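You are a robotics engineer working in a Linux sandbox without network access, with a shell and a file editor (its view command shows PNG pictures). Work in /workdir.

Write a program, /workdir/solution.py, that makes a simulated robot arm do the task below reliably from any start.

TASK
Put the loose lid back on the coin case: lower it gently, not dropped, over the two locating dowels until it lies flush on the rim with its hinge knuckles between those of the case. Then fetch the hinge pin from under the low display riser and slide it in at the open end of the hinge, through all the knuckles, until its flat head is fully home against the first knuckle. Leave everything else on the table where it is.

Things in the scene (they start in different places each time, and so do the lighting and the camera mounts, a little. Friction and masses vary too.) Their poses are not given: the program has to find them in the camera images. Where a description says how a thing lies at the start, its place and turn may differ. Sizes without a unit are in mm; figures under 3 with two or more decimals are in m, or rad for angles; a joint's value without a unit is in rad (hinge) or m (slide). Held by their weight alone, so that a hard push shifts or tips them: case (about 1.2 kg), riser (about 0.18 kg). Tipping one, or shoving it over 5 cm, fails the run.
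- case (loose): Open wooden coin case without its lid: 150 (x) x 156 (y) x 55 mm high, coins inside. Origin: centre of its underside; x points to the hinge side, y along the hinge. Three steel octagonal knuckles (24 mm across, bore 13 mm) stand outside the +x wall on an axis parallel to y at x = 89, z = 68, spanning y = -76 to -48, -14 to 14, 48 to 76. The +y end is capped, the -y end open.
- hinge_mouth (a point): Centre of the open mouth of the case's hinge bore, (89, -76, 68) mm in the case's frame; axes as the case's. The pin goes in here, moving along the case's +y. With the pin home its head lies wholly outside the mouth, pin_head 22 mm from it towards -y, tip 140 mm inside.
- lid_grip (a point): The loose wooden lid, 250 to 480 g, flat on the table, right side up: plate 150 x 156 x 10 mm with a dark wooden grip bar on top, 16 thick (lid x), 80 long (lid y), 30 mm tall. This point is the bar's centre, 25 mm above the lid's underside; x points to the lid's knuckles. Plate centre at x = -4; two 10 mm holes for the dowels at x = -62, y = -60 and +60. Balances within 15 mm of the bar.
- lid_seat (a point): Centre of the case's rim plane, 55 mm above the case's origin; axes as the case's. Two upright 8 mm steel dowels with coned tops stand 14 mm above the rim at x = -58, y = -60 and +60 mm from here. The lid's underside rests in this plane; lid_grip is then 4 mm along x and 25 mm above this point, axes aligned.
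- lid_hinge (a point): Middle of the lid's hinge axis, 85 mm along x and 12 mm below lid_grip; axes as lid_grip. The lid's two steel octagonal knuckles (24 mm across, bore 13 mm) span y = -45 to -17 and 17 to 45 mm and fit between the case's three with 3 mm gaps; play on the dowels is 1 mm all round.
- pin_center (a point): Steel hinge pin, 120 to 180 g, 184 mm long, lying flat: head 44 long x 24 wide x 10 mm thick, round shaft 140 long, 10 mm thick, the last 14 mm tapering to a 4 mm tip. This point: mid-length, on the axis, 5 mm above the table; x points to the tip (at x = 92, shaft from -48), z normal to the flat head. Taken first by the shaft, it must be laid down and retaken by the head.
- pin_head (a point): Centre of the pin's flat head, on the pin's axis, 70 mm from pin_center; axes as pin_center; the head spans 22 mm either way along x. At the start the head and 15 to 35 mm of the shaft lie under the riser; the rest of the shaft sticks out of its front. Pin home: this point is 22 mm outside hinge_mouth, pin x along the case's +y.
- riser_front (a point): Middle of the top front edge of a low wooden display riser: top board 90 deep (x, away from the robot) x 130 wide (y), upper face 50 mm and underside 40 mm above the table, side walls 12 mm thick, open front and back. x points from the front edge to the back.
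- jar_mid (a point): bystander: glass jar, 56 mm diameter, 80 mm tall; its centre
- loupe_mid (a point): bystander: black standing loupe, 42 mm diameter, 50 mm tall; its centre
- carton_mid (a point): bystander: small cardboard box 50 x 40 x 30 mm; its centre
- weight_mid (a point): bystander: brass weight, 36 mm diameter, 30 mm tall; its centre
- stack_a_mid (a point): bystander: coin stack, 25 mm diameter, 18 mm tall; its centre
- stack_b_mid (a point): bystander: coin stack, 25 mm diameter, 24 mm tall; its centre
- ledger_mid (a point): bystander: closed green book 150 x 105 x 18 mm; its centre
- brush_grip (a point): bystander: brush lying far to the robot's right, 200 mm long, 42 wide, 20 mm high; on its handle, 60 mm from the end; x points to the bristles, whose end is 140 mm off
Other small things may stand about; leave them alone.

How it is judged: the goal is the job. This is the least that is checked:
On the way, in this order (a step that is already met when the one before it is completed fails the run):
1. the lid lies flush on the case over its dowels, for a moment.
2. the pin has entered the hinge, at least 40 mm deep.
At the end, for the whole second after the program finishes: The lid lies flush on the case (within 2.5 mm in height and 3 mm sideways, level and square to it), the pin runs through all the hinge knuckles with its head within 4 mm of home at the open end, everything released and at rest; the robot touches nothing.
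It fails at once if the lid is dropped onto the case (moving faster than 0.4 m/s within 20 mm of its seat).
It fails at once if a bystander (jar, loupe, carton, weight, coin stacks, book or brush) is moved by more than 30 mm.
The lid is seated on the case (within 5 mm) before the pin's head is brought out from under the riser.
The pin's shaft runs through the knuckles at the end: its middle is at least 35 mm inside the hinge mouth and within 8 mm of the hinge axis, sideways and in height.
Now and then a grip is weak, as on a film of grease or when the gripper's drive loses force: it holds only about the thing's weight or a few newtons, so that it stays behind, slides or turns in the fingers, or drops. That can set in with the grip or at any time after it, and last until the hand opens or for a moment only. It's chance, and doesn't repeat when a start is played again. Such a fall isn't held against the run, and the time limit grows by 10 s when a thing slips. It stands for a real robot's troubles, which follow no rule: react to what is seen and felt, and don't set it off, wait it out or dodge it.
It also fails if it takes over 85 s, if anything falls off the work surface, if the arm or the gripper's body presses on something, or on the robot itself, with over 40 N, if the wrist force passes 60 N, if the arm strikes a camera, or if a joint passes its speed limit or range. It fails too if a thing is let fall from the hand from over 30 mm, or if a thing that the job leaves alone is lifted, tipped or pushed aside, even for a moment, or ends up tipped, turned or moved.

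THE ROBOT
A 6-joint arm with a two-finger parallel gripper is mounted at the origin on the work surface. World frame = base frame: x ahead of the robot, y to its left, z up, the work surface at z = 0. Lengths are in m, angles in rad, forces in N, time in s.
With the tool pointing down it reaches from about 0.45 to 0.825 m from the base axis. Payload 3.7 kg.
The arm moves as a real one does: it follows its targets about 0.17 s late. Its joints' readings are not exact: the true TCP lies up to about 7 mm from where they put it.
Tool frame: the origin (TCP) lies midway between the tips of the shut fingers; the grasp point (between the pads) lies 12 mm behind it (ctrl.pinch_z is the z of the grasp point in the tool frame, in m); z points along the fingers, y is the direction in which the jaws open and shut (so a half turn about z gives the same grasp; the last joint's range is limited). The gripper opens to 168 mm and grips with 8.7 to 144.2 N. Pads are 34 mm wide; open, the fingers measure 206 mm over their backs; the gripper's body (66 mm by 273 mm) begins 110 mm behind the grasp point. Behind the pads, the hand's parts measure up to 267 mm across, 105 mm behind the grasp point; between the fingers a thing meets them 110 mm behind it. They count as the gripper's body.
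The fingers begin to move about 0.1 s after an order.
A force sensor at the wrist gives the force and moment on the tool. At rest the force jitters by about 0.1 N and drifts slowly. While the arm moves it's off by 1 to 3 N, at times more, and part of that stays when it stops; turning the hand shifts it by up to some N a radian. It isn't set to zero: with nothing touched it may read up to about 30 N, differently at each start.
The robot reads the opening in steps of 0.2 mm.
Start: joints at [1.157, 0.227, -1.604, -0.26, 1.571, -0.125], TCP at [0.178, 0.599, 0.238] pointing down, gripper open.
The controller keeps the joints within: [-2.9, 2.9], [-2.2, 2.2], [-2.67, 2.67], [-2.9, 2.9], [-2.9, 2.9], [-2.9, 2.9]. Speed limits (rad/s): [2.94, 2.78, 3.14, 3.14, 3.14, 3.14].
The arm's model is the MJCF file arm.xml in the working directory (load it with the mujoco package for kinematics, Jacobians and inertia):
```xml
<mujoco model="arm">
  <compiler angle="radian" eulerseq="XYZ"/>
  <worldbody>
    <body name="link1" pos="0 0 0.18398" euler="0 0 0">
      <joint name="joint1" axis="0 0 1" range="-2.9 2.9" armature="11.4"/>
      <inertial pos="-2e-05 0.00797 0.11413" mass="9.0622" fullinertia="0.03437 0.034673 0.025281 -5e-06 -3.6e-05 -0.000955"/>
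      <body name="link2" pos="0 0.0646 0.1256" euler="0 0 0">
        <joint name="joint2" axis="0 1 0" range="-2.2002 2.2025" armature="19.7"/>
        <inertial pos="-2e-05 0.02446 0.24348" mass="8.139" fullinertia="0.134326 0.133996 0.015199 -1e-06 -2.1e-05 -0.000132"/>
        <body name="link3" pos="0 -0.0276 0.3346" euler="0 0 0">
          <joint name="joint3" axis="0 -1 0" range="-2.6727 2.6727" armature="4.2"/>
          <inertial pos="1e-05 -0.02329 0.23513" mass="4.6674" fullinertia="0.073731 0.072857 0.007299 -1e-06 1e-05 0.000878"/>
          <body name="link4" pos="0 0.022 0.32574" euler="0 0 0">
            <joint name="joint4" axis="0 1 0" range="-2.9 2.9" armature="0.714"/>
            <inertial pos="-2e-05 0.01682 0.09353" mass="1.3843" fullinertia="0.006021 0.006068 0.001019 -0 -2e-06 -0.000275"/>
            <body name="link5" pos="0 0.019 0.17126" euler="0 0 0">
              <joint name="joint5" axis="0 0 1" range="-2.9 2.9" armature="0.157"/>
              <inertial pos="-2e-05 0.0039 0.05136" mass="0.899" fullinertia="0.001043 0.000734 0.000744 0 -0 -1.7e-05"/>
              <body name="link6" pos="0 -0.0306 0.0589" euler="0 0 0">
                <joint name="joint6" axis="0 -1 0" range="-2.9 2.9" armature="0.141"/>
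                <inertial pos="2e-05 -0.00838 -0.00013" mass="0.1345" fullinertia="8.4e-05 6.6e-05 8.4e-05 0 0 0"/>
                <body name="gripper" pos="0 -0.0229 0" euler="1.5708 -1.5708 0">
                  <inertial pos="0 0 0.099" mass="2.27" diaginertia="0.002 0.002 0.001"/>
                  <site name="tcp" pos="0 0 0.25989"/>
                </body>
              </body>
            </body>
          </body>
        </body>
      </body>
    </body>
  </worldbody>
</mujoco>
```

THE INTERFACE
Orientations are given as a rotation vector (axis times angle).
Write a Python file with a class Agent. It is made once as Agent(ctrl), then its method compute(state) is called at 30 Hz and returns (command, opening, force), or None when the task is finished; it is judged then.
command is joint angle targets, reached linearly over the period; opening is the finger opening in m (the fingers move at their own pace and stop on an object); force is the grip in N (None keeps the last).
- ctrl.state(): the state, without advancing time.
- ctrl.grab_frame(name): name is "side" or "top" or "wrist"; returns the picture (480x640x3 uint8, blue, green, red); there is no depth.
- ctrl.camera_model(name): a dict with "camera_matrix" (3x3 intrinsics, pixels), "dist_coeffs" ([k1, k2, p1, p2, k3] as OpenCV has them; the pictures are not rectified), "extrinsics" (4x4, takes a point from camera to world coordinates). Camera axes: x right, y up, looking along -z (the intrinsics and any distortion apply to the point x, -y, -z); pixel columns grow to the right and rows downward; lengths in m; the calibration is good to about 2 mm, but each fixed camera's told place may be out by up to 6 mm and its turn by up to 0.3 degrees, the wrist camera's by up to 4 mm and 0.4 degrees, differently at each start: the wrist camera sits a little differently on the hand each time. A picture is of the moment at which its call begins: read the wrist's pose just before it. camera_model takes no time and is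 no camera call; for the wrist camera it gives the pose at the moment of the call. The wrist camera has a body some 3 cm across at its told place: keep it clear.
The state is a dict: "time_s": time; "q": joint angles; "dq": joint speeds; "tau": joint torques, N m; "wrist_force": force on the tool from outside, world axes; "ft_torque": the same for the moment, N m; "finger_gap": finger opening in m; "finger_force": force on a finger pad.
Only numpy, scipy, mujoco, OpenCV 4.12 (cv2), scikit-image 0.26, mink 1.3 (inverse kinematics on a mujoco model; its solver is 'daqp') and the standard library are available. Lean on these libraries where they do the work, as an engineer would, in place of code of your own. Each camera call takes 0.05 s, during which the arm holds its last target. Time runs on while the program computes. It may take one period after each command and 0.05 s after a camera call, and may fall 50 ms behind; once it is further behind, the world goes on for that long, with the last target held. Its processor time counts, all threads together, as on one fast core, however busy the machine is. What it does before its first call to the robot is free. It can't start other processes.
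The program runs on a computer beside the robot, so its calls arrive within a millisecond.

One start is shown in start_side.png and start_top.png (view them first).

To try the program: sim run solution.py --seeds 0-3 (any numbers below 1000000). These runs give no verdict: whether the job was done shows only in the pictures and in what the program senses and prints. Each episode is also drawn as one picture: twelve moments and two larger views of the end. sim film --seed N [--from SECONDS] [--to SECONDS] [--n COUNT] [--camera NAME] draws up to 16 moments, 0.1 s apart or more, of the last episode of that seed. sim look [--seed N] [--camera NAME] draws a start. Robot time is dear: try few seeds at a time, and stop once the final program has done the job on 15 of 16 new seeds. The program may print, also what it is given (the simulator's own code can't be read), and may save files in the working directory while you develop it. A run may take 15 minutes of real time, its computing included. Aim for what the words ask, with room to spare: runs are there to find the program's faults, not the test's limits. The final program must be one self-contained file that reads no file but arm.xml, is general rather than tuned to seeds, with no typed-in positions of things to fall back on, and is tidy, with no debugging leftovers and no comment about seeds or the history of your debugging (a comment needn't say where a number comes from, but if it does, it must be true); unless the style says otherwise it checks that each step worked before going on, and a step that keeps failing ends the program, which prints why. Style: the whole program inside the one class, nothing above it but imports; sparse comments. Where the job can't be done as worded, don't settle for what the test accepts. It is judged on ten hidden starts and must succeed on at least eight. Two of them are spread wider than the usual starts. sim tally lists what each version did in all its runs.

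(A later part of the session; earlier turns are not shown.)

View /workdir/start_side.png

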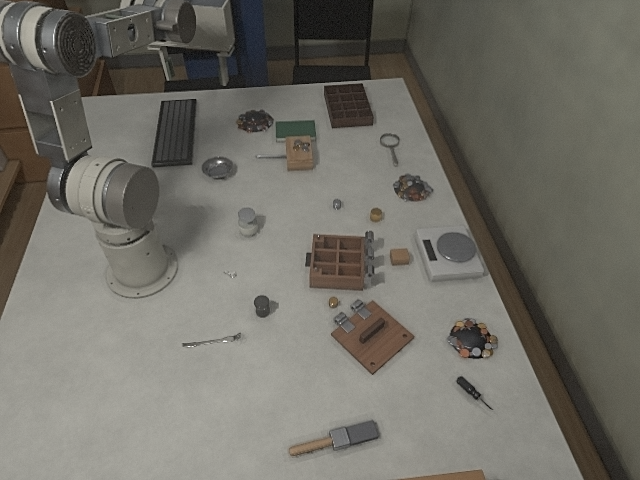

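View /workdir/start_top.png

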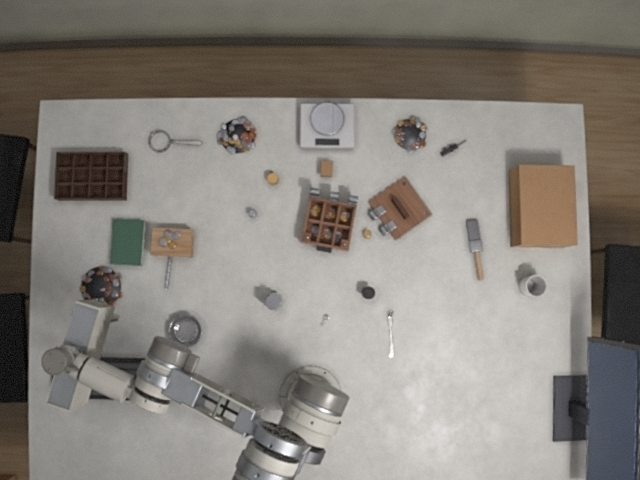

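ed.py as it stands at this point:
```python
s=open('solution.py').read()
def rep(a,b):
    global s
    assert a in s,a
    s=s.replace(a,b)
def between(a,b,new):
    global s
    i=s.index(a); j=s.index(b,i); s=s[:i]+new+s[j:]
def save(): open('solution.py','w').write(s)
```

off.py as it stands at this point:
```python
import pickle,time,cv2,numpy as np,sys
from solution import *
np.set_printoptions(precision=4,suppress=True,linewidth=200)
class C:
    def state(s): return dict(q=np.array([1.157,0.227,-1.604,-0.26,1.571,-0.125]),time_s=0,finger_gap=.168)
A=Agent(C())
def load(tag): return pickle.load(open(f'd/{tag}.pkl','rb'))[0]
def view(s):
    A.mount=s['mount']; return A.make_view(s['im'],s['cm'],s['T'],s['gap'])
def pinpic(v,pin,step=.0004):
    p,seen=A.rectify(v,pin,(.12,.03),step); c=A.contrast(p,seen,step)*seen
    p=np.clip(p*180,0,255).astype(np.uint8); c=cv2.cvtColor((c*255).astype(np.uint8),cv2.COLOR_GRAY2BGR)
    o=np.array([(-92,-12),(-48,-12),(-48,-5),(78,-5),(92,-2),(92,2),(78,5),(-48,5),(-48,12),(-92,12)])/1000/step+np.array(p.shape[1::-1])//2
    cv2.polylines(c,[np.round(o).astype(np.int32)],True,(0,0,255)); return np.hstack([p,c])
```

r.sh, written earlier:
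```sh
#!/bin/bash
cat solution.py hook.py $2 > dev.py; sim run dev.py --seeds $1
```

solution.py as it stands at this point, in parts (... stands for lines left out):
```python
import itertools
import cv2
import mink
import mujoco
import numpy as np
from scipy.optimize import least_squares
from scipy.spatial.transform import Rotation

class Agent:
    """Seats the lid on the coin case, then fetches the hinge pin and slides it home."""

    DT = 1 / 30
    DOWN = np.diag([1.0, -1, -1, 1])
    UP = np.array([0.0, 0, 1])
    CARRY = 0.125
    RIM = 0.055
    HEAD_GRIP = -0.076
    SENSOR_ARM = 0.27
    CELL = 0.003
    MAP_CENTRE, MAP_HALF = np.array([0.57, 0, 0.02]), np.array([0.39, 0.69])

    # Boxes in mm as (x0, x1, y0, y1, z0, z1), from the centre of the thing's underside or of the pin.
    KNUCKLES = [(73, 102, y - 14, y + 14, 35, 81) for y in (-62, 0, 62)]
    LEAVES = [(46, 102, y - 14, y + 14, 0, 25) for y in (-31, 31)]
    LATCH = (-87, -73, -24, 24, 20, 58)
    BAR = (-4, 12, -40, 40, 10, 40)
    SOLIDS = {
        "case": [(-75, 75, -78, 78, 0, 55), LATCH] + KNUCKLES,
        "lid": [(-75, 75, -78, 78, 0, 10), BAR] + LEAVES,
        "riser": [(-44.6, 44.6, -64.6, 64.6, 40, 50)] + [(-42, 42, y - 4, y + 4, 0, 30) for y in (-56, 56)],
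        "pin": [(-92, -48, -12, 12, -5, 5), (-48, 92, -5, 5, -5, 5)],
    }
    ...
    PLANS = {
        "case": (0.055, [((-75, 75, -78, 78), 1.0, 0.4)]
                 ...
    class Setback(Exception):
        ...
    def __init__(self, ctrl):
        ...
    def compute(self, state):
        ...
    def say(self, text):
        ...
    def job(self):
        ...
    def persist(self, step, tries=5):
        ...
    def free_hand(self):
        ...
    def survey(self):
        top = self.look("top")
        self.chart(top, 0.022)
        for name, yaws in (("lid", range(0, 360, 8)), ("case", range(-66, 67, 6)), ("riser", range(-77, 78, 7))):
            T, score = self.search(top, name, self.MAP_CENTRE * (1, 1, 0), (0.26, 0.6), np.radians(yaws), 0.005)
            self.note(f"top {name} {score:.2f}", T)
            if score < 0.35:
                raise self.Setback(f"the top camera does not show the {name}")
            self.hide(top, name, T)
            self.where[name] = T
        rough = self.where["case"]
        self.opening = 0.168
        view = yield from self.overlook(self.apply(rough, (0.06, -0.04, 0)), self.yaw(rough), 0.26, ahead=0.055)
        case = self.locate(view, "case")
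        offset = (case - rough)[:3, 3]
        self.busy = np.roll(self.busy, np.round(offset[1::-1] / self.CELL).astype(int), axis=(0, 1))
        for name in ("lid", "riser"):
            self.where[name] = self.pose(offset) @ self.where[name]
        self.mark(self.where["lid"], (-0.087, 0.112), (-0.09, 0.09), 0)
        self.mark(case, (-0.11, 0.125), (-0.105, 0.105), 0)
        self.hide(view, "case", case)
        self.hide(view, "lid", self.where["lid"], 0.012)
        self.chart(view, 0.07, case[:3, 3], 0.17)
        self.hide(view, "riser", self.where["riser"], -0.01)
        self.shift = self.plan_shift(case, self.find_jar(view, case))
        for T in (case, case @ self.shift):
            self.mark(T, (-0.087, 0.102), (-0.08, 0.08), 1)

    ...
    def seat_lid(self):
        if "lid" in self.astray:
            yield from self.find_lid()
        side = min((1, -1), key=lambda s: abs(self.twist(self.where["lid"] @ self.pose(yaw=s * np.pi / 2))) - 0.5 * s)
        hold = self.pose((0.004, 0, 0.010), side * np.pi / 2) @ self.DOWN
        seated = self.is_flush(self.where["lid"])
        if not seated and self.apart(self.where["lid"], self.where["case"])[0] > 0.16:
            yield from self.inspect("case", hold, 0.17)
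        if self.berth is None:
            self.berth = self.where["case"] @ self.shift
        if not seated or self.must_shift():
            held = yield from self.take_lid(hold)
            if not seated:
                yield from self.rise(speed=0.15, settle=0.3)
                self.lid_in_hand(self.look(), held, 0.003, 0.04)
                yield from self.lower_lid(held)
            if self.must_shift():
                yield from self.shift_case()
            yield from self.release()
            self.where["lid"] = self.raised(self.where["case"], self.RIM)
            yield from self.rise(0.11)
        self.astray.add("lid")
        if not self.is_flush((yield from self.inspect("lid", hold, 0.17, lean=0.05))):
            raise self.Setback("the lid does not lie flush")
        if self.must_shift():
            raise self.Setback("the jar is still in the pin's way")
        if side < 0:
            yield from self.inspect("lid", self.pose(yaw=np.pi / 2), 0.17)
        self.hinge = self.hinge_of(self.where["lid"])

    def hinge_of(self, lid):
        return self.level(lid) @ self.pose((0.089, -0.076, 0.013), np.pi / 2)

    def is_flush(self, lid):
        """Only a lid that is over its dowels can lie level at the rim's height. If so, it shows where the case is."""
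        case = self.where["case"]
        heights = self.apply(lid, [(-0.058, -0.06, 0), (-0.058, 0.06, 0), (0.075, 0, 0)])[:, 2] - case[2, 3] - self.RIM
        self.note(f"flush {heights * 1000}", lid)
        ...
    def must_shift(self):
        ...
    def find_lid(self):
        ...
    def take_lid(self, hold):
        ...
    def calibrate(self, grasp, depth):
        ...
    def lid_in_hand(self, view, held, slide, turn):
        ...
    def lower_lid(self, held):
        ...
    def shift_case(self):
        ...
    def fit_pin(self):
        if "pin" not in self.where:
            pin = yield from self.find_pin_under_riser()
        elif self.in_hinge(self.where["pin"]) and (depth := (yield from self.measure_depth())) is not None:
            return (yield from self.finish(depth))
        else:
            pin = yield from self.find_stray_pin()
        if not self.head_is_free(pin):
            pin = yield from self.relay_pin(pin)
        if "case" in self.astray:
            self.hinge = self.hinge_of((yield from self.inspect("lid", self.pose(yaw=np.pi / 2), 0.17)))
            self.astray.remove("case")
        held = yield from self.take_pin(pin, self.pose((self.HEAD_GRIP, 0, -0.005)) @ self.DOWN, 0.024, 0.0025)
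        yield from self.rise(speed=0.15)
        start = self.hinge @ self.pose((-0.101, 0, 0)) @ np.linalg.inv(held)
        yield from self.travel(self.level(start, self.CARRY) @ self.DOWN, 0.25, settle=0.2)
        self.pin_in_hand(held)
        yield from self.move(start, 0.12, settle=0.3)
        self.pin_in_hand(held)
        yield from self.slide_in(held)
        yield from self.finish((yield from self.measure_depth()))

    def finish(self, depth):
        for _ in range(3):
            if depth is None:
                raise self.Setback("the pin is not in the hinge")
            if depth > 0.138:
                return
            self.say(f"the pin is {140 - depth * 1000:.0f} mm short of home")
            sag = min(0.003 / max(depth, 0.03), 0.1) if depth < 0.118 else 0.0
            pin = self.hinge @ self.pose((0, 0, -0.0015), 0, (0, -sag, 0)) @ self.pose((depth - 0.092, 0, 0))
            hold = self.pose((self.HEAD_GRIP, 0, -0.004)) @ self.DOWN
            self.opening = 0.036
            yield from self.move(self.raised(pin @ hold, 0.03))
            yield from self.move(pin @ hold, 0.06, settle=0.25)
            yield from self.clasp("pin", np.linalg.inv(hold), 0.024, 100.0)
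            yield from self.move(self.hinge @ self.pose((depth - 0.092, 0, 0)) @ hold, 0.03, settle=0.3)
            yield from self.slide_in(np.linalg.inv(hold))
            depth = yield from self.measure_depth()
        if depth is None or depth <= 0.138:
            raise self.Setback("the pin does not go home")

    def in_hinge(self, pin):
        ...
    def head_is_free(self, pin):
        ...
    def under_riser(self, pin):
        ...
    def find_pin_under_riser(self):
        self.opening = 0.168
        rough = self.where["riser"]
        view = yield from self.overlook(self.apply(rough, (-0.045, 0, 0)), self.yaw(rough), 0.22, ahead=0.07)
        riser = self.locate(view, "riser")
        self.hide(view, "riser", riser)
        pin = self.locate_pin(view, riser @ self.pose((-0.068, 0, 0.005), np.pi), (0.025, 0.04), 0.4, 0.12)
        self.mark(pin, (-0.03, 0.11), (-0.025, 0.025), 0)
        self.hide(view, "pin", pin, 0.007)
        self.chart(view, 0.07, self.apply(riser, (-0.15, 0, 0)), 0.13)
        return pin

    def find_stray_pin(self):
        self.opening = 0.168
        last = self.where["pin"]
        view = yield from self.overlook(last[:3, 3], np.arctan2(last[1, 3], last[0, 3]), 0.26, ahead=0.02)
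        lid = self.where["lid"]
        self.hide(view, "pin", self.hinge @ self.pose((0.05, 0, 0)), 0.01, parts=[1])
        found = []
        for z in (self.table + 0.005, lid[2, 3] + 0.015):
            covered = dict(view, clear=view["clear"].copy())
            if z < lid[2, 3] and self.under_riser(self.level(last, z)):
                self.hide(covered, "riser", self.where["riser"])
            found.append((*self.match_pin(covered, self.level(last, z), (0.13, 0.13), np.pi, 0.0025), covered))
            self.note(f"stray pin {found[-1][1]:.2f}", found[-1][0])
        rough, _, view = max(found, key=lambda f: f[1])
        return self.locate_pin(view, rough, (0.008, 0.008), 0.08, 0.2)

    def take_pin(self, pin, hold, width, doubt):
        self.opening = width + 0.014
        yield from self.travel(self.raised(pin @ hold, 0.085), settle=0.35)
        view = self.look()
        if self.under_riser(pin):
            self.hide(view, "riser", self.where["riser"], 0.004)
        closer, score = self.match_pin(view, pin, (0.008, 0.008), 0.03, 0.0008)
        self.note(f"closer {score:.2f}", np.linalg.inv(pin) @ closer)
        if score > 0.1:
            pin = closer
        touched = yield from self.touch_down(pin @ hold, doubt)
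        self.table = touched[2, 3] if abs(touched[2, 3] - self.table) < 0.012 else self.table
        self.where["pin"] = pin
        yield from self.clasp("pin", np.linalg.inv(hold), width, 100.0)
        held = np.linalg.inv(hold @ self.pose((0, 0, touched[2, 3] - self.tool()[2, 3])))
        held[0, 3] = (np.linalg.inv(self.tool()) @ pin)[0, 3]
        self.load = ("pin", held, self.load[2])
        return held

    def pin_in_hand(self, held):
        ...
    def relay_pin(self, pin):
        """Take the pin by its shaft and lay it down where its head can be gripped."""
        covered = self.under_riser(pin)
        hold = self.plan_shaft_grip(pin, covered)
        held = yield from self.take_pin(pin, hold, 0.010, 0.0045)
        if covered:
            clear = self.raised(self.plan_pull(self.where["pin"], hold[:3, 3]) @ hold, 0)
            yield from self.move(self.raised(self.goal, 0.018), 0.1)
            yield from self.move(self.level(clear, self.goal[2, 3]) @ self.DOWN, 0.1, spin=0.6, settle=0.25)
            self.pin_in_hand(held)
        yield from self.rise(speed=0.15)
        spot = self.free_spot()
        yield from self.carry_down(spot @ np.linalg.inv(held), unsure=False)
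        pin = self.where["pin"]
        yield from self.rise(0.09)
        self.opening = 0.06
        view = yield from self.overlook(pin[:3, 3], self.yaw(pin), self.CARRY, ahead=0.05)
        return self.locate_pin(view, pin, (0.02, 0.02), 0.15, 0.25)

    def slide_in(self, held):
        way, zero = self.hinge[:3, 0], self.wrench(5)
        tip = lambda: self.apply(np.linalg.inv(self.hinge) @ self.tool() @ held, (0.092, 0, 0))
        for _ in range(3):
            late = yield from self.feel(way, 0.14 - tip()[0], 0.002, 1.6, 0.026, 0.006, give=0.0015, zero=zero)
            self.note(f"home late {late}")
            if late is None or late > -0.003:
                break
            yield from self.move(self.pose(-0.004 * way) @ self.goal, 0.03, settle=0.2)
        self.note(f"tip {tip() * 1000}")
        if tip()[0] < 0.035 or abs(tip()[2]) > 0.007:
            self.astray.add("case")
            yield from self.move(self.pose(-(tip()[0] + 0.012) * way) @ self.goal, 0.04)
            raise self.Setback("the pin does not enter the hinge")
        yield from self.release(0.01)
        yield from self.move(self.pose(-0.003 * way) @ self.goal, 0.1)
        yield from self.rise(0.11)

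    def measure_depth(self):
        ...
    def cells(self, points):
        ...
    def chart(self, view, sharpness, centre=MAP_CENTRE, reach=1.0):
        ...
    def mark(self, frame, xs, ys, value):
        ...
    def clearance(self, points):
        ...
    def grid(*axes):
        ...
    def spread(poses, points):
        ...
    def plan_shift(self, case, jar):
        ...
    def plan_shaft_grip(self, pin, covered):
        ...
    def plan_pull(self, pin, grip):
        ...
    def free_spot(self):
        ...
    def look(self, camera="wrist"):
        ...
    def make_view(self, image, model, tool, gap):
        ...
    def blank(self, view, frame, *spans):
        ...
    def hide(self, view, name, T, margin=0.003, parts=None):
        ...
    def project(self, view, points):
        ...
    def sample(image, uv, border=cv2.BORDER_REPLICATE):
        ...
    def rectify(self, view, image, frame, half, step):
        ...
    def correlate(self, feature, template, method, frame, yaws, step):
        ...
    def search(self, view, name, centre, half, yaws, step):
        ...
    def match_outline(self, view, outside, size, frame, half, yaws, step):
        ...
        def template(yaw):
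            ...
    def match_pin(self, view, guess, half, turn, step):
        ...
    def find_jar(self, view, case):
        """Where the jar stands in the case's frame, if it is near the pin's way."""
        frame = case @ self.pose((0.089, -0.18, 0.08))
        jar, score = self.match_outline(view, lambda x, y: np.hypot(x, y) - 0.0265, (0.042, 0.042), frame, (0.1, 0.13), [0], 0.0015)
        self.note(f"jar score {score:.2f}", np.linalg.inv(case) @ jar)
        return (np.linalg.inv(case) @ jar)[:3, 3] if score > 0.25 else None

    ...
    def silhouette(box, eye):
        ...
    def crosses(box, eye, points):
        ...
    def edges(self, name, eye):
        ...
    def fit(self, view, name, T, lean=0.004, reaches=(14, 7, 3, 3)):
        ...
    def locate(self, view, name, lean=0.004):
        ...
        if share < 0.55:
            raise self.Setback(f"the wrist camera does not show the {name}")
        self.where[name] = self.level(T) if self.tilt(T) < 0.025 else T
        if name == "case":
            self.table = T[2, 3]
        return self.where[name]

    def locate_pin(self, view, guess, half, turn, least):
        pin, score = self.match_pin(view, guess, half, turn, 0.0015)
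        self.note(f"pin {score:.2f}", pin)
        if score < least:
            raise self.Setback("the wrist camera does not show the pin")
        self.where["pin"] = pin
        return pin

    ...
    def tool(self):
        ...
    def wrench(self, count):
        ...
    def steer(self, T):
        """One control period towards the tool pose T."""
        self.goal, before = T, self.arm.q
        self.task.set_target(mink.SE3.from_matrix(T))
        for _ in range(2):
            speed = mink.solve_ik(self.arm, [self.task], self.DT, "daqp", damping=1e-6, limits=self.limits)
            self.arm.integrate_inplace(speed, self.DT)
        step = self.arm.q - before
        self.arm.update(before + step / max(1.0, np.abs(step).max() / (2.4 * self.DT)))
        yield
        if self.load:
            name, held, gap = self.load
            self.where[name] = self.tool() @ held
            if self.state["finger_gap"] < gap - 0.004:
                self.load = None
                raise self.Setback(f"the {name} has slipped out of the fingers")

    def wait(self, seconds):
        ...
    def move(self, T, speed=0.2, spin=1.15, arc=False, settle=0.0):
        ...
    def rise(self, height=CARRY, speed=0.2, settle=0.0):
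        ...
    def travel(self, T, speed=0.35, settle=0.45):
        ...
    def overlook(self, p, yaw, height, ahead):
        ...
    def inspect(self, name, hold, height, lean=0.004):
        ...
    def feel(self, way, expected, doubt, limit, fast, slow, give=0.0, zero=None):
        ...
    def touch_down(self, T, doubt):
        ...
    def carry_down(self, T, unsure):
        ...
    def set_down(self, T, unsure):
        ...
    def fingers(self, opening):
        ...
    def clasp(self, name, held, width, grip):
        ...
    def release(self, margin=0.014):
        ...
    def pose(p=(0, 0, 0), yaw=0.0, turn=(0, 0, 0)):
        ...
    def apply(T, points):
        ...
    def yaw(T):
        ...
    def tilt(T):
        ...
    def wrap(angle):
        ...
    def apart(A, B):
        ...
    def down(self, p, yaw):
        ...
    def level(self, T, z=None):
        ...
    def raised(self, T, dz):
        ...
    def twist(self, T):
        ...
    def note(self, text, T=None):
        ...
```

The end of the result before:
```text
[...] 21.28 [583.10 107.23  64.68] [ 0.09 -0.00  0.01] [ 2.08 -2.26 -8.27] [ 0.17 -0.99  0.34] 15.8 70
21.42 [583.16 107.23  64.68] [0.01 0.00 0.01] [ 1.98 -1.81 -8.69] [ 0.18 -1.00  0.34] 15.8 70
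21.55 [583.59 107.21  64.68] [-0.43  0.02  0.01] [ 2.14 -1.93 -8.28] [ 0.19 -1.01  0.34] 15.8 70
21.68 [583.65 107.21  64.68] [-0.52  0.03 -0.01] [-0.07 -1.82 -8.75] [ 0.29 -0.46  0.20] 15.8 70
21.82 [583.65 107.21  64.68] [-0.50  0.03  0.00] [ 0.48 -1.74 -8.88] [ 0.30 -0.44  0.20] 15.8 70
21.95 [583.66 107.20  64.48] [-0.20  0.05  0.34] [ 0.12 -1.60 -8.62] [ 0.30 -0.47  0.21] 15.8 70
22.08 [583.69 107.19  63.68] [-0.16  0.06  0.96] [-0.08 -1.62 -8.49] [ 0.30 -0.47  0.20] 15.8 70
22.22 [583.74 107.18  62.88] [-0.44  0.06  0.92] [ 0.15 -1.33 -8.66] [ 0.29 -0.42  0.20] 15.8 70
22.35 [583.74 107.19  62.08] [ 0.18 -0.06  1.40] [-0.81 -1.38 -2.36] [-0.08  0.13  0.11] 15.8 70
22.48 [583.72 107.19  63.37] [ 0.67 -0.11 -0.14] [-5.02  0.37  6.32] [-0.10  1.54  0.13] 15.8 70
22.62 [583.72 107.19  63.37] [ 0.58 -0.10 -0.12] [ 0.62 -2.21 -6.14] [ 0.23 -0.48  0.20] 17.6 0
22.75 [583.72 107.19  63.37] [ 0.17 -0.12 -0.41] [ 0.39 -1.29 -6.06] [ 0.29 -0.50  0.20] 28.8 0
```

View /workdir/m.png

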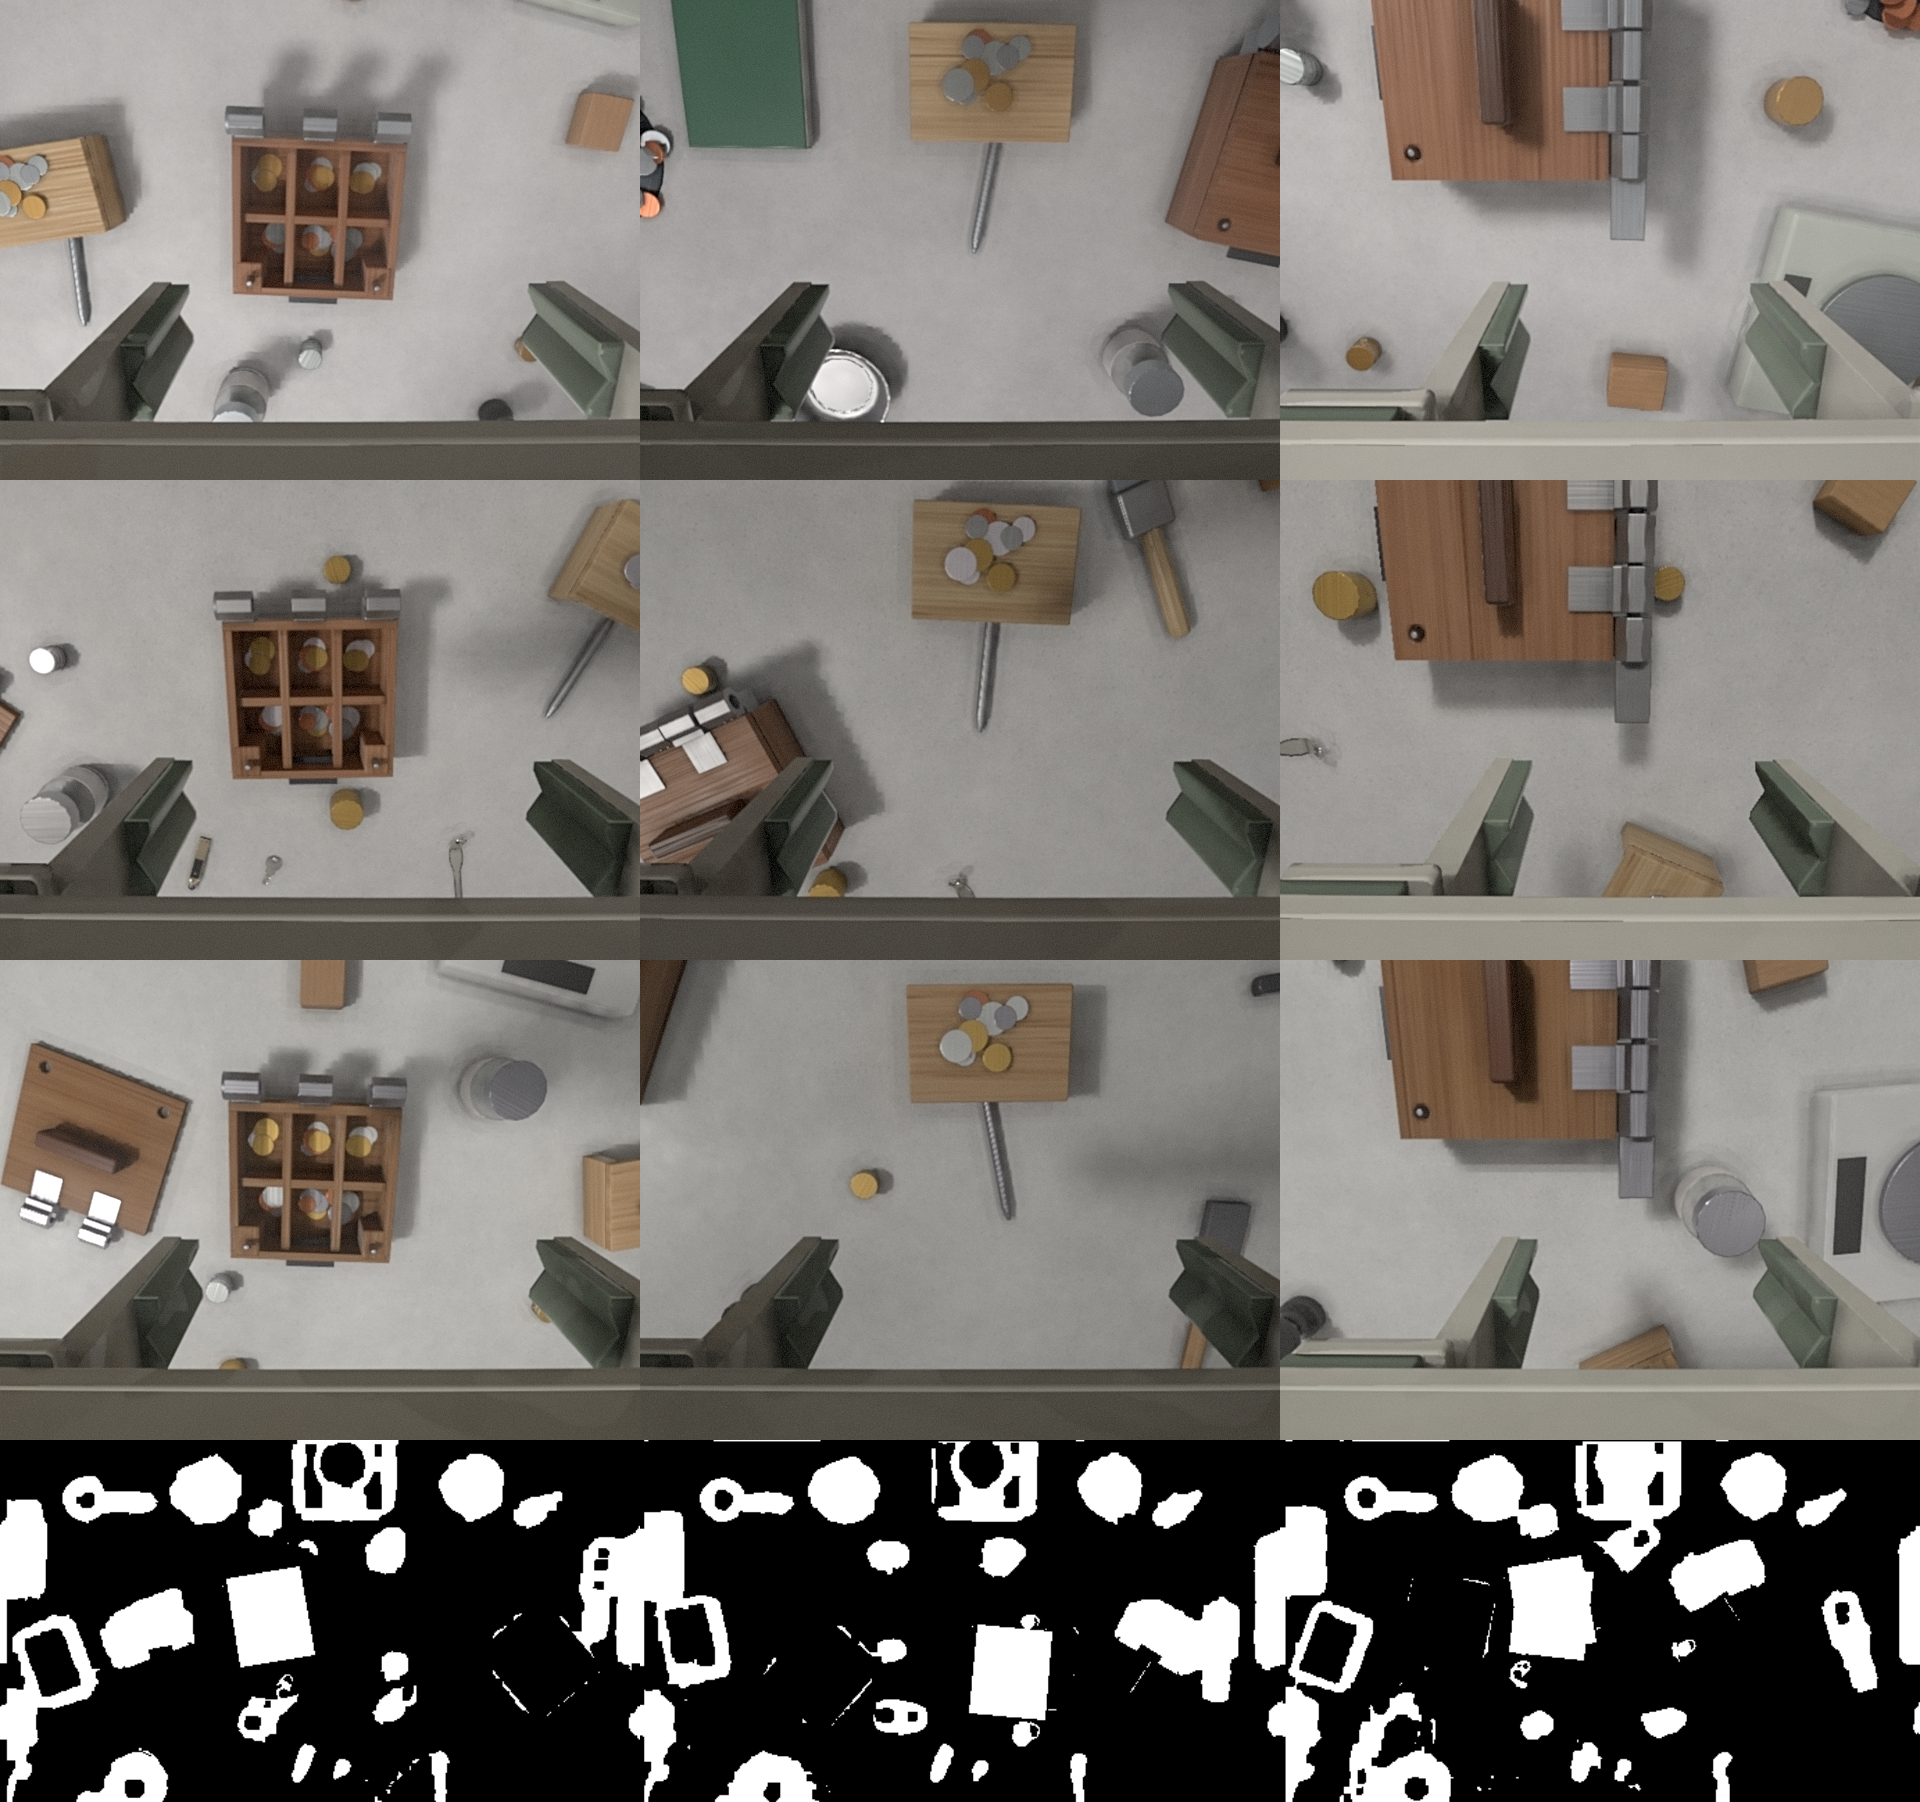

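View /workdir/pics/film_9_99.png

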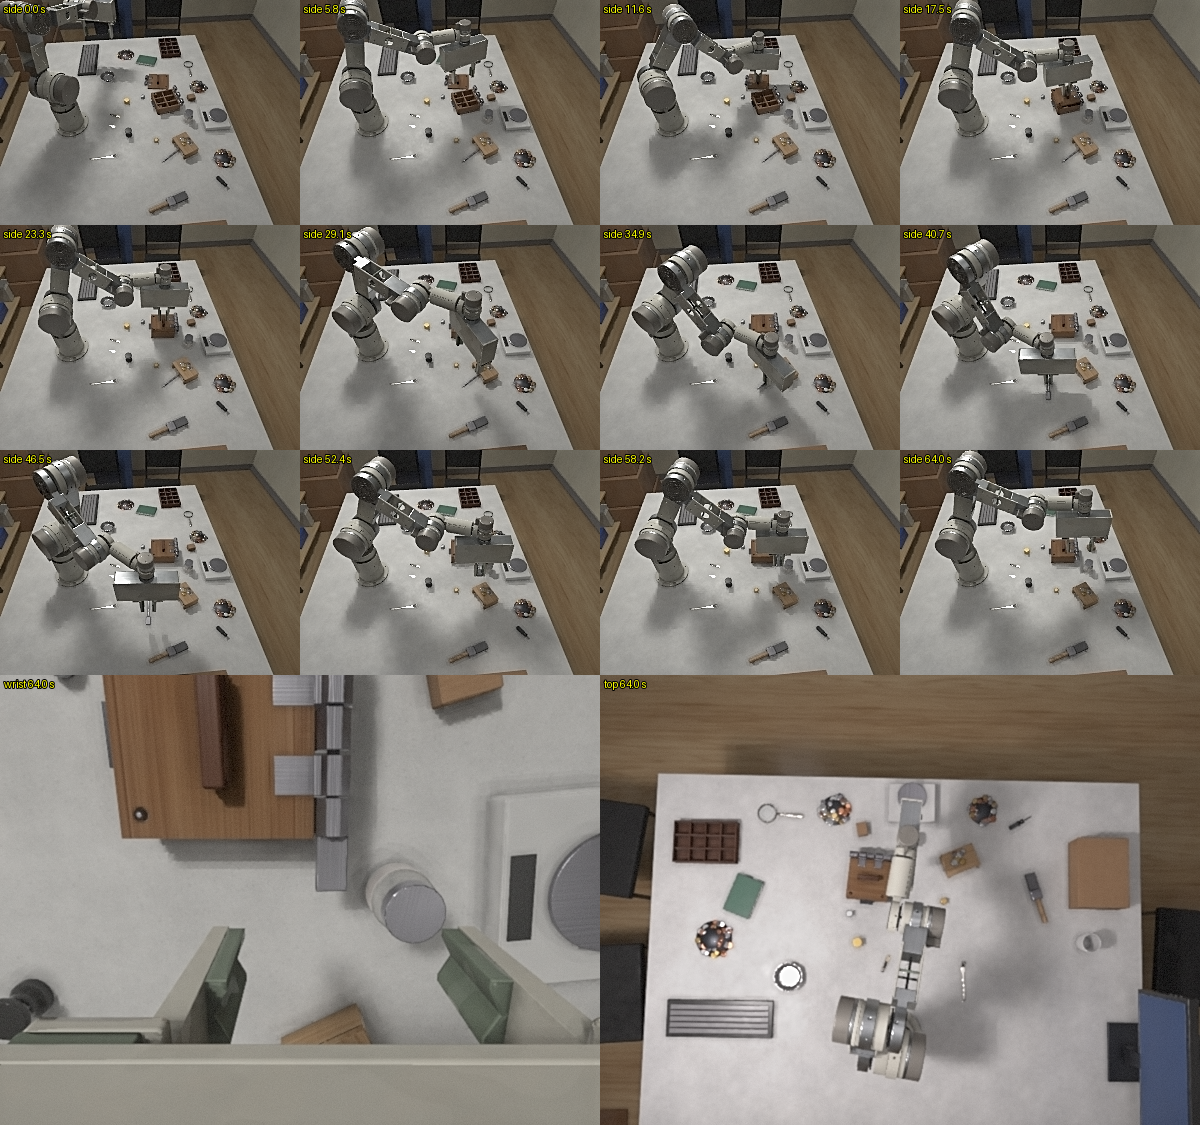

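```bash
cd /workdir; python - <<'E'
from ed import *
rep("""        if side < 0:
            yield from self.inspect("lid", self.pose(yaw=np.pi / 2), 0.17)
        self.hinge = self.hinge_of(self.where["lid"])
""","""        self.hinge = self.hinge_of(self.where["lid"])
        yield from self.sight_hinge()

    def sight_hinge(self):
        \"\"\"Measure the hinge from close to where the pin will start, so that the arm's errors mostly cancel.\"\"\"
        self.opening = 0.11
        view = yield from self.overlook(self.hinge[:3, 3], self.yaw(self.hinge), 0.115, ahead=0.08)
        self.hinge = self.hinge_of(self.locate(view, "lid"))
        self.astray.discard("case")
""")
rep("""            self.hinge = self.hinge_of((yield from self.inspect("lid", self.pose(yaw=np.pi / 2), 0.17)))
            self.astray.remove("case")
""","""            yield from self.sight_hinge()
""")
rep('self.hide(view, "pin", pin, 0.007)','self.hide(view, "pin", pin, 0.016)')
rep("""        pin = self.where["pin"]
        yield from self.rise(0.09)
        self.opening = 0.06
        view = yield from self.overlook(pin[:3, 3], self.yaw(pin), self.CARRY, ahead=0.05)
        return self.locate_pin(view, pin, (0.02, 0.02), 0.15, 0.25)
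""","""        yield from self.rise(self.table + 0.04)
        return self.level(self.where["pin"])
""")
between("        closer, score = self.match_pin(","        touched = yield from self.touch_down(pin @ hold, doubt)","""        pin = self.locate_pin(view, pin, (0.016, 0.012), 0.05, 0.001, 0.13)
""")
rep("def locate_pin(self, view, guess, half, turn, least):","def locate_pin(self, view, guess, half, turn, step, least):")
rep("self.match_pin(view, guess, half, turn, 0.0015)","self.match_pin(view, guess, half, turn, step)")
rep("0.4, 0.12)","0.4, 0.0015, 0.12)"); rep("0.08, 0.2)","0.08, 0.0015, 0.2)")
rep("0.024, 0.0025)","0.024, 0.002)")
between("        for _ in range(3):\n            late = yield from self.feel(way, 0.14","        self.note(f\"tip","""        for nudge in ((0.003, 0), (-0.006, 0), (0.003, 0.003), (0, -0.006), (0, 0.003)):
            late = yield from self.feel(way, 0.14 - tip()[0], 0.003, 1.6, 0.026, 0.006, give=0.0015, zero=zero)
            self.note(f"home late {late}")
            if late is None or late > -0.004:
                break
            at_mouth = tip()[0] < 0.006
            yield from self.move(self.pose(-0.004 * way) @ self.goal, 0.03)
            yield from self.move(self.pose(self.hinge[:3, 1:3] @ nudge * at_mouth) @ self.goal, 0.03, settle=0.2)
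""")
rep("max(1.0, np.abs(step).max() / (2.4 * self.DT))","max(1.0, np.abs(step / self.SPEEDS).max() / (0.88 * self.DT))")
rep("    CARRY = 0.125\n","    SPEEDS = np.array([2.94, 2.78, 3.14, 3.14, 3.14, 3.14])\n    CARRY = 0.125\n")
rep("spin=1.15","spin=1.35")
rep("""        frame = case @ self.pose((0.089, -0.18, 0.08))
""","""        frame = case @ self.pose((0.089, -0.18, 0.08))
        view["clear"][cv2.dilate((view["wood"] > 0.12).astype(np.uint8), np.ones((7, 7))) > 0] = 0
""")
rep("""        self.hide(view, "riser", self.where["riser"], -0.01)
""","")
save()
E
cat > x_ov.py <<'E'
    def job(self):
        try: yield from self.survey()
        except self.Setback as e: print(e)
E
./r.sh 58,64,125,128,15,18,85,127,104 x_ov.py | grep -E "TAG|jar|^seed.*ran"
```

```text
seed 58: ran (4.65 s, 0.38 s of it while the program computed)
    TAG 7534
      3.3 s     jar score 0.25  [ 123.5 -130.5   80. ] [0. 0. 0.]
      3.3 s     jar [ 0.1235 -0.1305  0.08  ] shift [-0.025  -0.     -0.0698] travel 0.031 gap 0.007 crowding 0.000
seed 64: ran (4.28 s, 0.38 s of it while the program computed)
    TAG 2334
      2.9 s     jar score 0.30  [ 140.  -124.5   80. ] [ 0.  0. -0.]
      2.9 s     jar [ 0.14   -0.1245  0.08  ] shift [-0.005  -0.     -0.1047] travel 0.015 gap 0.007 crowding 0.000
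seed 125: ran (4.33 s, 0.37 s of it while the program computed)
    TAG 2884
      3.0 s     jar score 0.30  [ 102.5 -159.    80. ] [ 0.  0. -0.]
      3.0 s     jar [ 0.1025 -0.159   0.08  ] shift [-0.02   -0.     -0.2443] travel 0.044 gap 0.007 crowding 0.002
seed 128: ran (4.38 s, 0.35 s of it while the program computed)
    TAG 7462
      3.0 s     jar score 0.22  [ 125.  -154.5   80. ] [ 0.  0. -0.]
seed 15: ran (4.54 s, 0.34 s of it while the program computed)
    TAG 4469
      3.2 s     jar score 0.23  [ 153.5 -120.    80. ] [0. 0. 0.]
seed 18: ran (4.33 s, 0.37 s of it while the program computed)
    TAG 6829
      3.0 s     jar score 0.17  [ 185.  -118.5   80. ] [0. 0. 0.]
seed 85: ran (4.58 s, 0.38 s of it while the program computed)
    TAG 6768
      3.2 s     jar score 0.25  [ 176. -105.   80.] [ 0.  0. -0.]
seed 127: ran (4.15 s, 0.35 s of it while the program computed)
    TAG 0493
      2.8 s     jar score 0.06  [  75.5 -231.    80. ] [ 0.  0. -0.]
seed 104: ran (4.22 s, 0.35 s of it while the program computed)
    TAG 6121
      2.9 s     jar score 0.16  [ 164. -171.   80.] [ 0.  0. -0.]
```

```bash
cd /workdir; cat > t7.py <<'E'
from off import *
o=[]; A.note=lambda *a:None
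for tag in '1471 7534 2334 2884 7462 4469 6829 6768 6121 0493 0282 6812 5342'.split():
    s=load(tag)[1]; v=view(s); A.where=dict(s['known']); case=A.locate(v,'case'); A.hide(v,'case',case); A.hide(v,'lid',A.where['lid'],.012)
    v["clear"][cv2.dilate((v["wood"] > 0.12).astype(np.uint8), np.ones((7, 7))) > 0] = 0
    fr=case@A.pose((.089,-.18,.08)); res=[A.match_outline(v,lambda x,y:np.hypot(x,y)-r,(.042,.042),fr,(.1,.13),[0],st) for r,st in ((.024,.0015),(.025,.0015),(.026,.0015),(.027,.0015),(.028,.0015),(.025,.001),(.026,.001),(.025,.002),(.026,.002))]
    print(tag,np.array([r[1] for r in res]).round(2))
    p,seen=A.rectify(v,v['image'],res[2][0],(.06,.06),.0004); p[~seen]*=.6; p=np.clip(p*180,0,255).astype(np.uint8); cv2.circle(p,(150,150),65,(0,0,255)); o.append(p)
o+=[0*o[0]]*2
cv2.imwrite('m.png',np.vstack([np.hstack(o[i:i+5]) for i in (0,5,10)]))
E
python t7.py
```

View /workdir/m.png

```text
1471 [0.39 0.39 0.34 0.26 0.17 0.39 0.32 0.38 0.35]
7534 [0.39 0.35 0.29 0.2  0.16 0.32 0.26 0.36 0.29]
2334 [0.37 0.35 0.34 0.25 0.23 0.34 0.31 0.36 0.33]
2884 [0.32 0.32 0.31 0.27 0.17 0.31 0.29 0.32 0.3 ]
7462 [0.37 0.35 0.26 0.18 0.11 0.33 0.24 0.35 0.28]
4469 [0.54 0.44 0.29 0.2  0.21 0.38 0.26 0.44 0.32]
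6829 [0.22 0.2  0.18 0.15 0.14 0.21 0.17 0.21 0.19]
6768 [0.37 0.33 0.28 0.22 0.17 0.32 0.26 0.34 0.29]
6121 [0.26 0.23 0.13 0.18 0.13 0.22 0.12 0.24 0.15]
0493 [0.07 0.06 0.06 0.06 0.07 0.06 0.06 0.07 0.07]
0282 [0.12 0.12 0.12 0.11 0.11 0.1  0.09 0.14 0.13]
6812 [0.06 0.06 0.05 0.05 0.05 0.04 0.03 0.07 0.08]
5342 [0.03 0.03 0.04 0.04 0.04 0.03 0.04 0.03 0.04]
```

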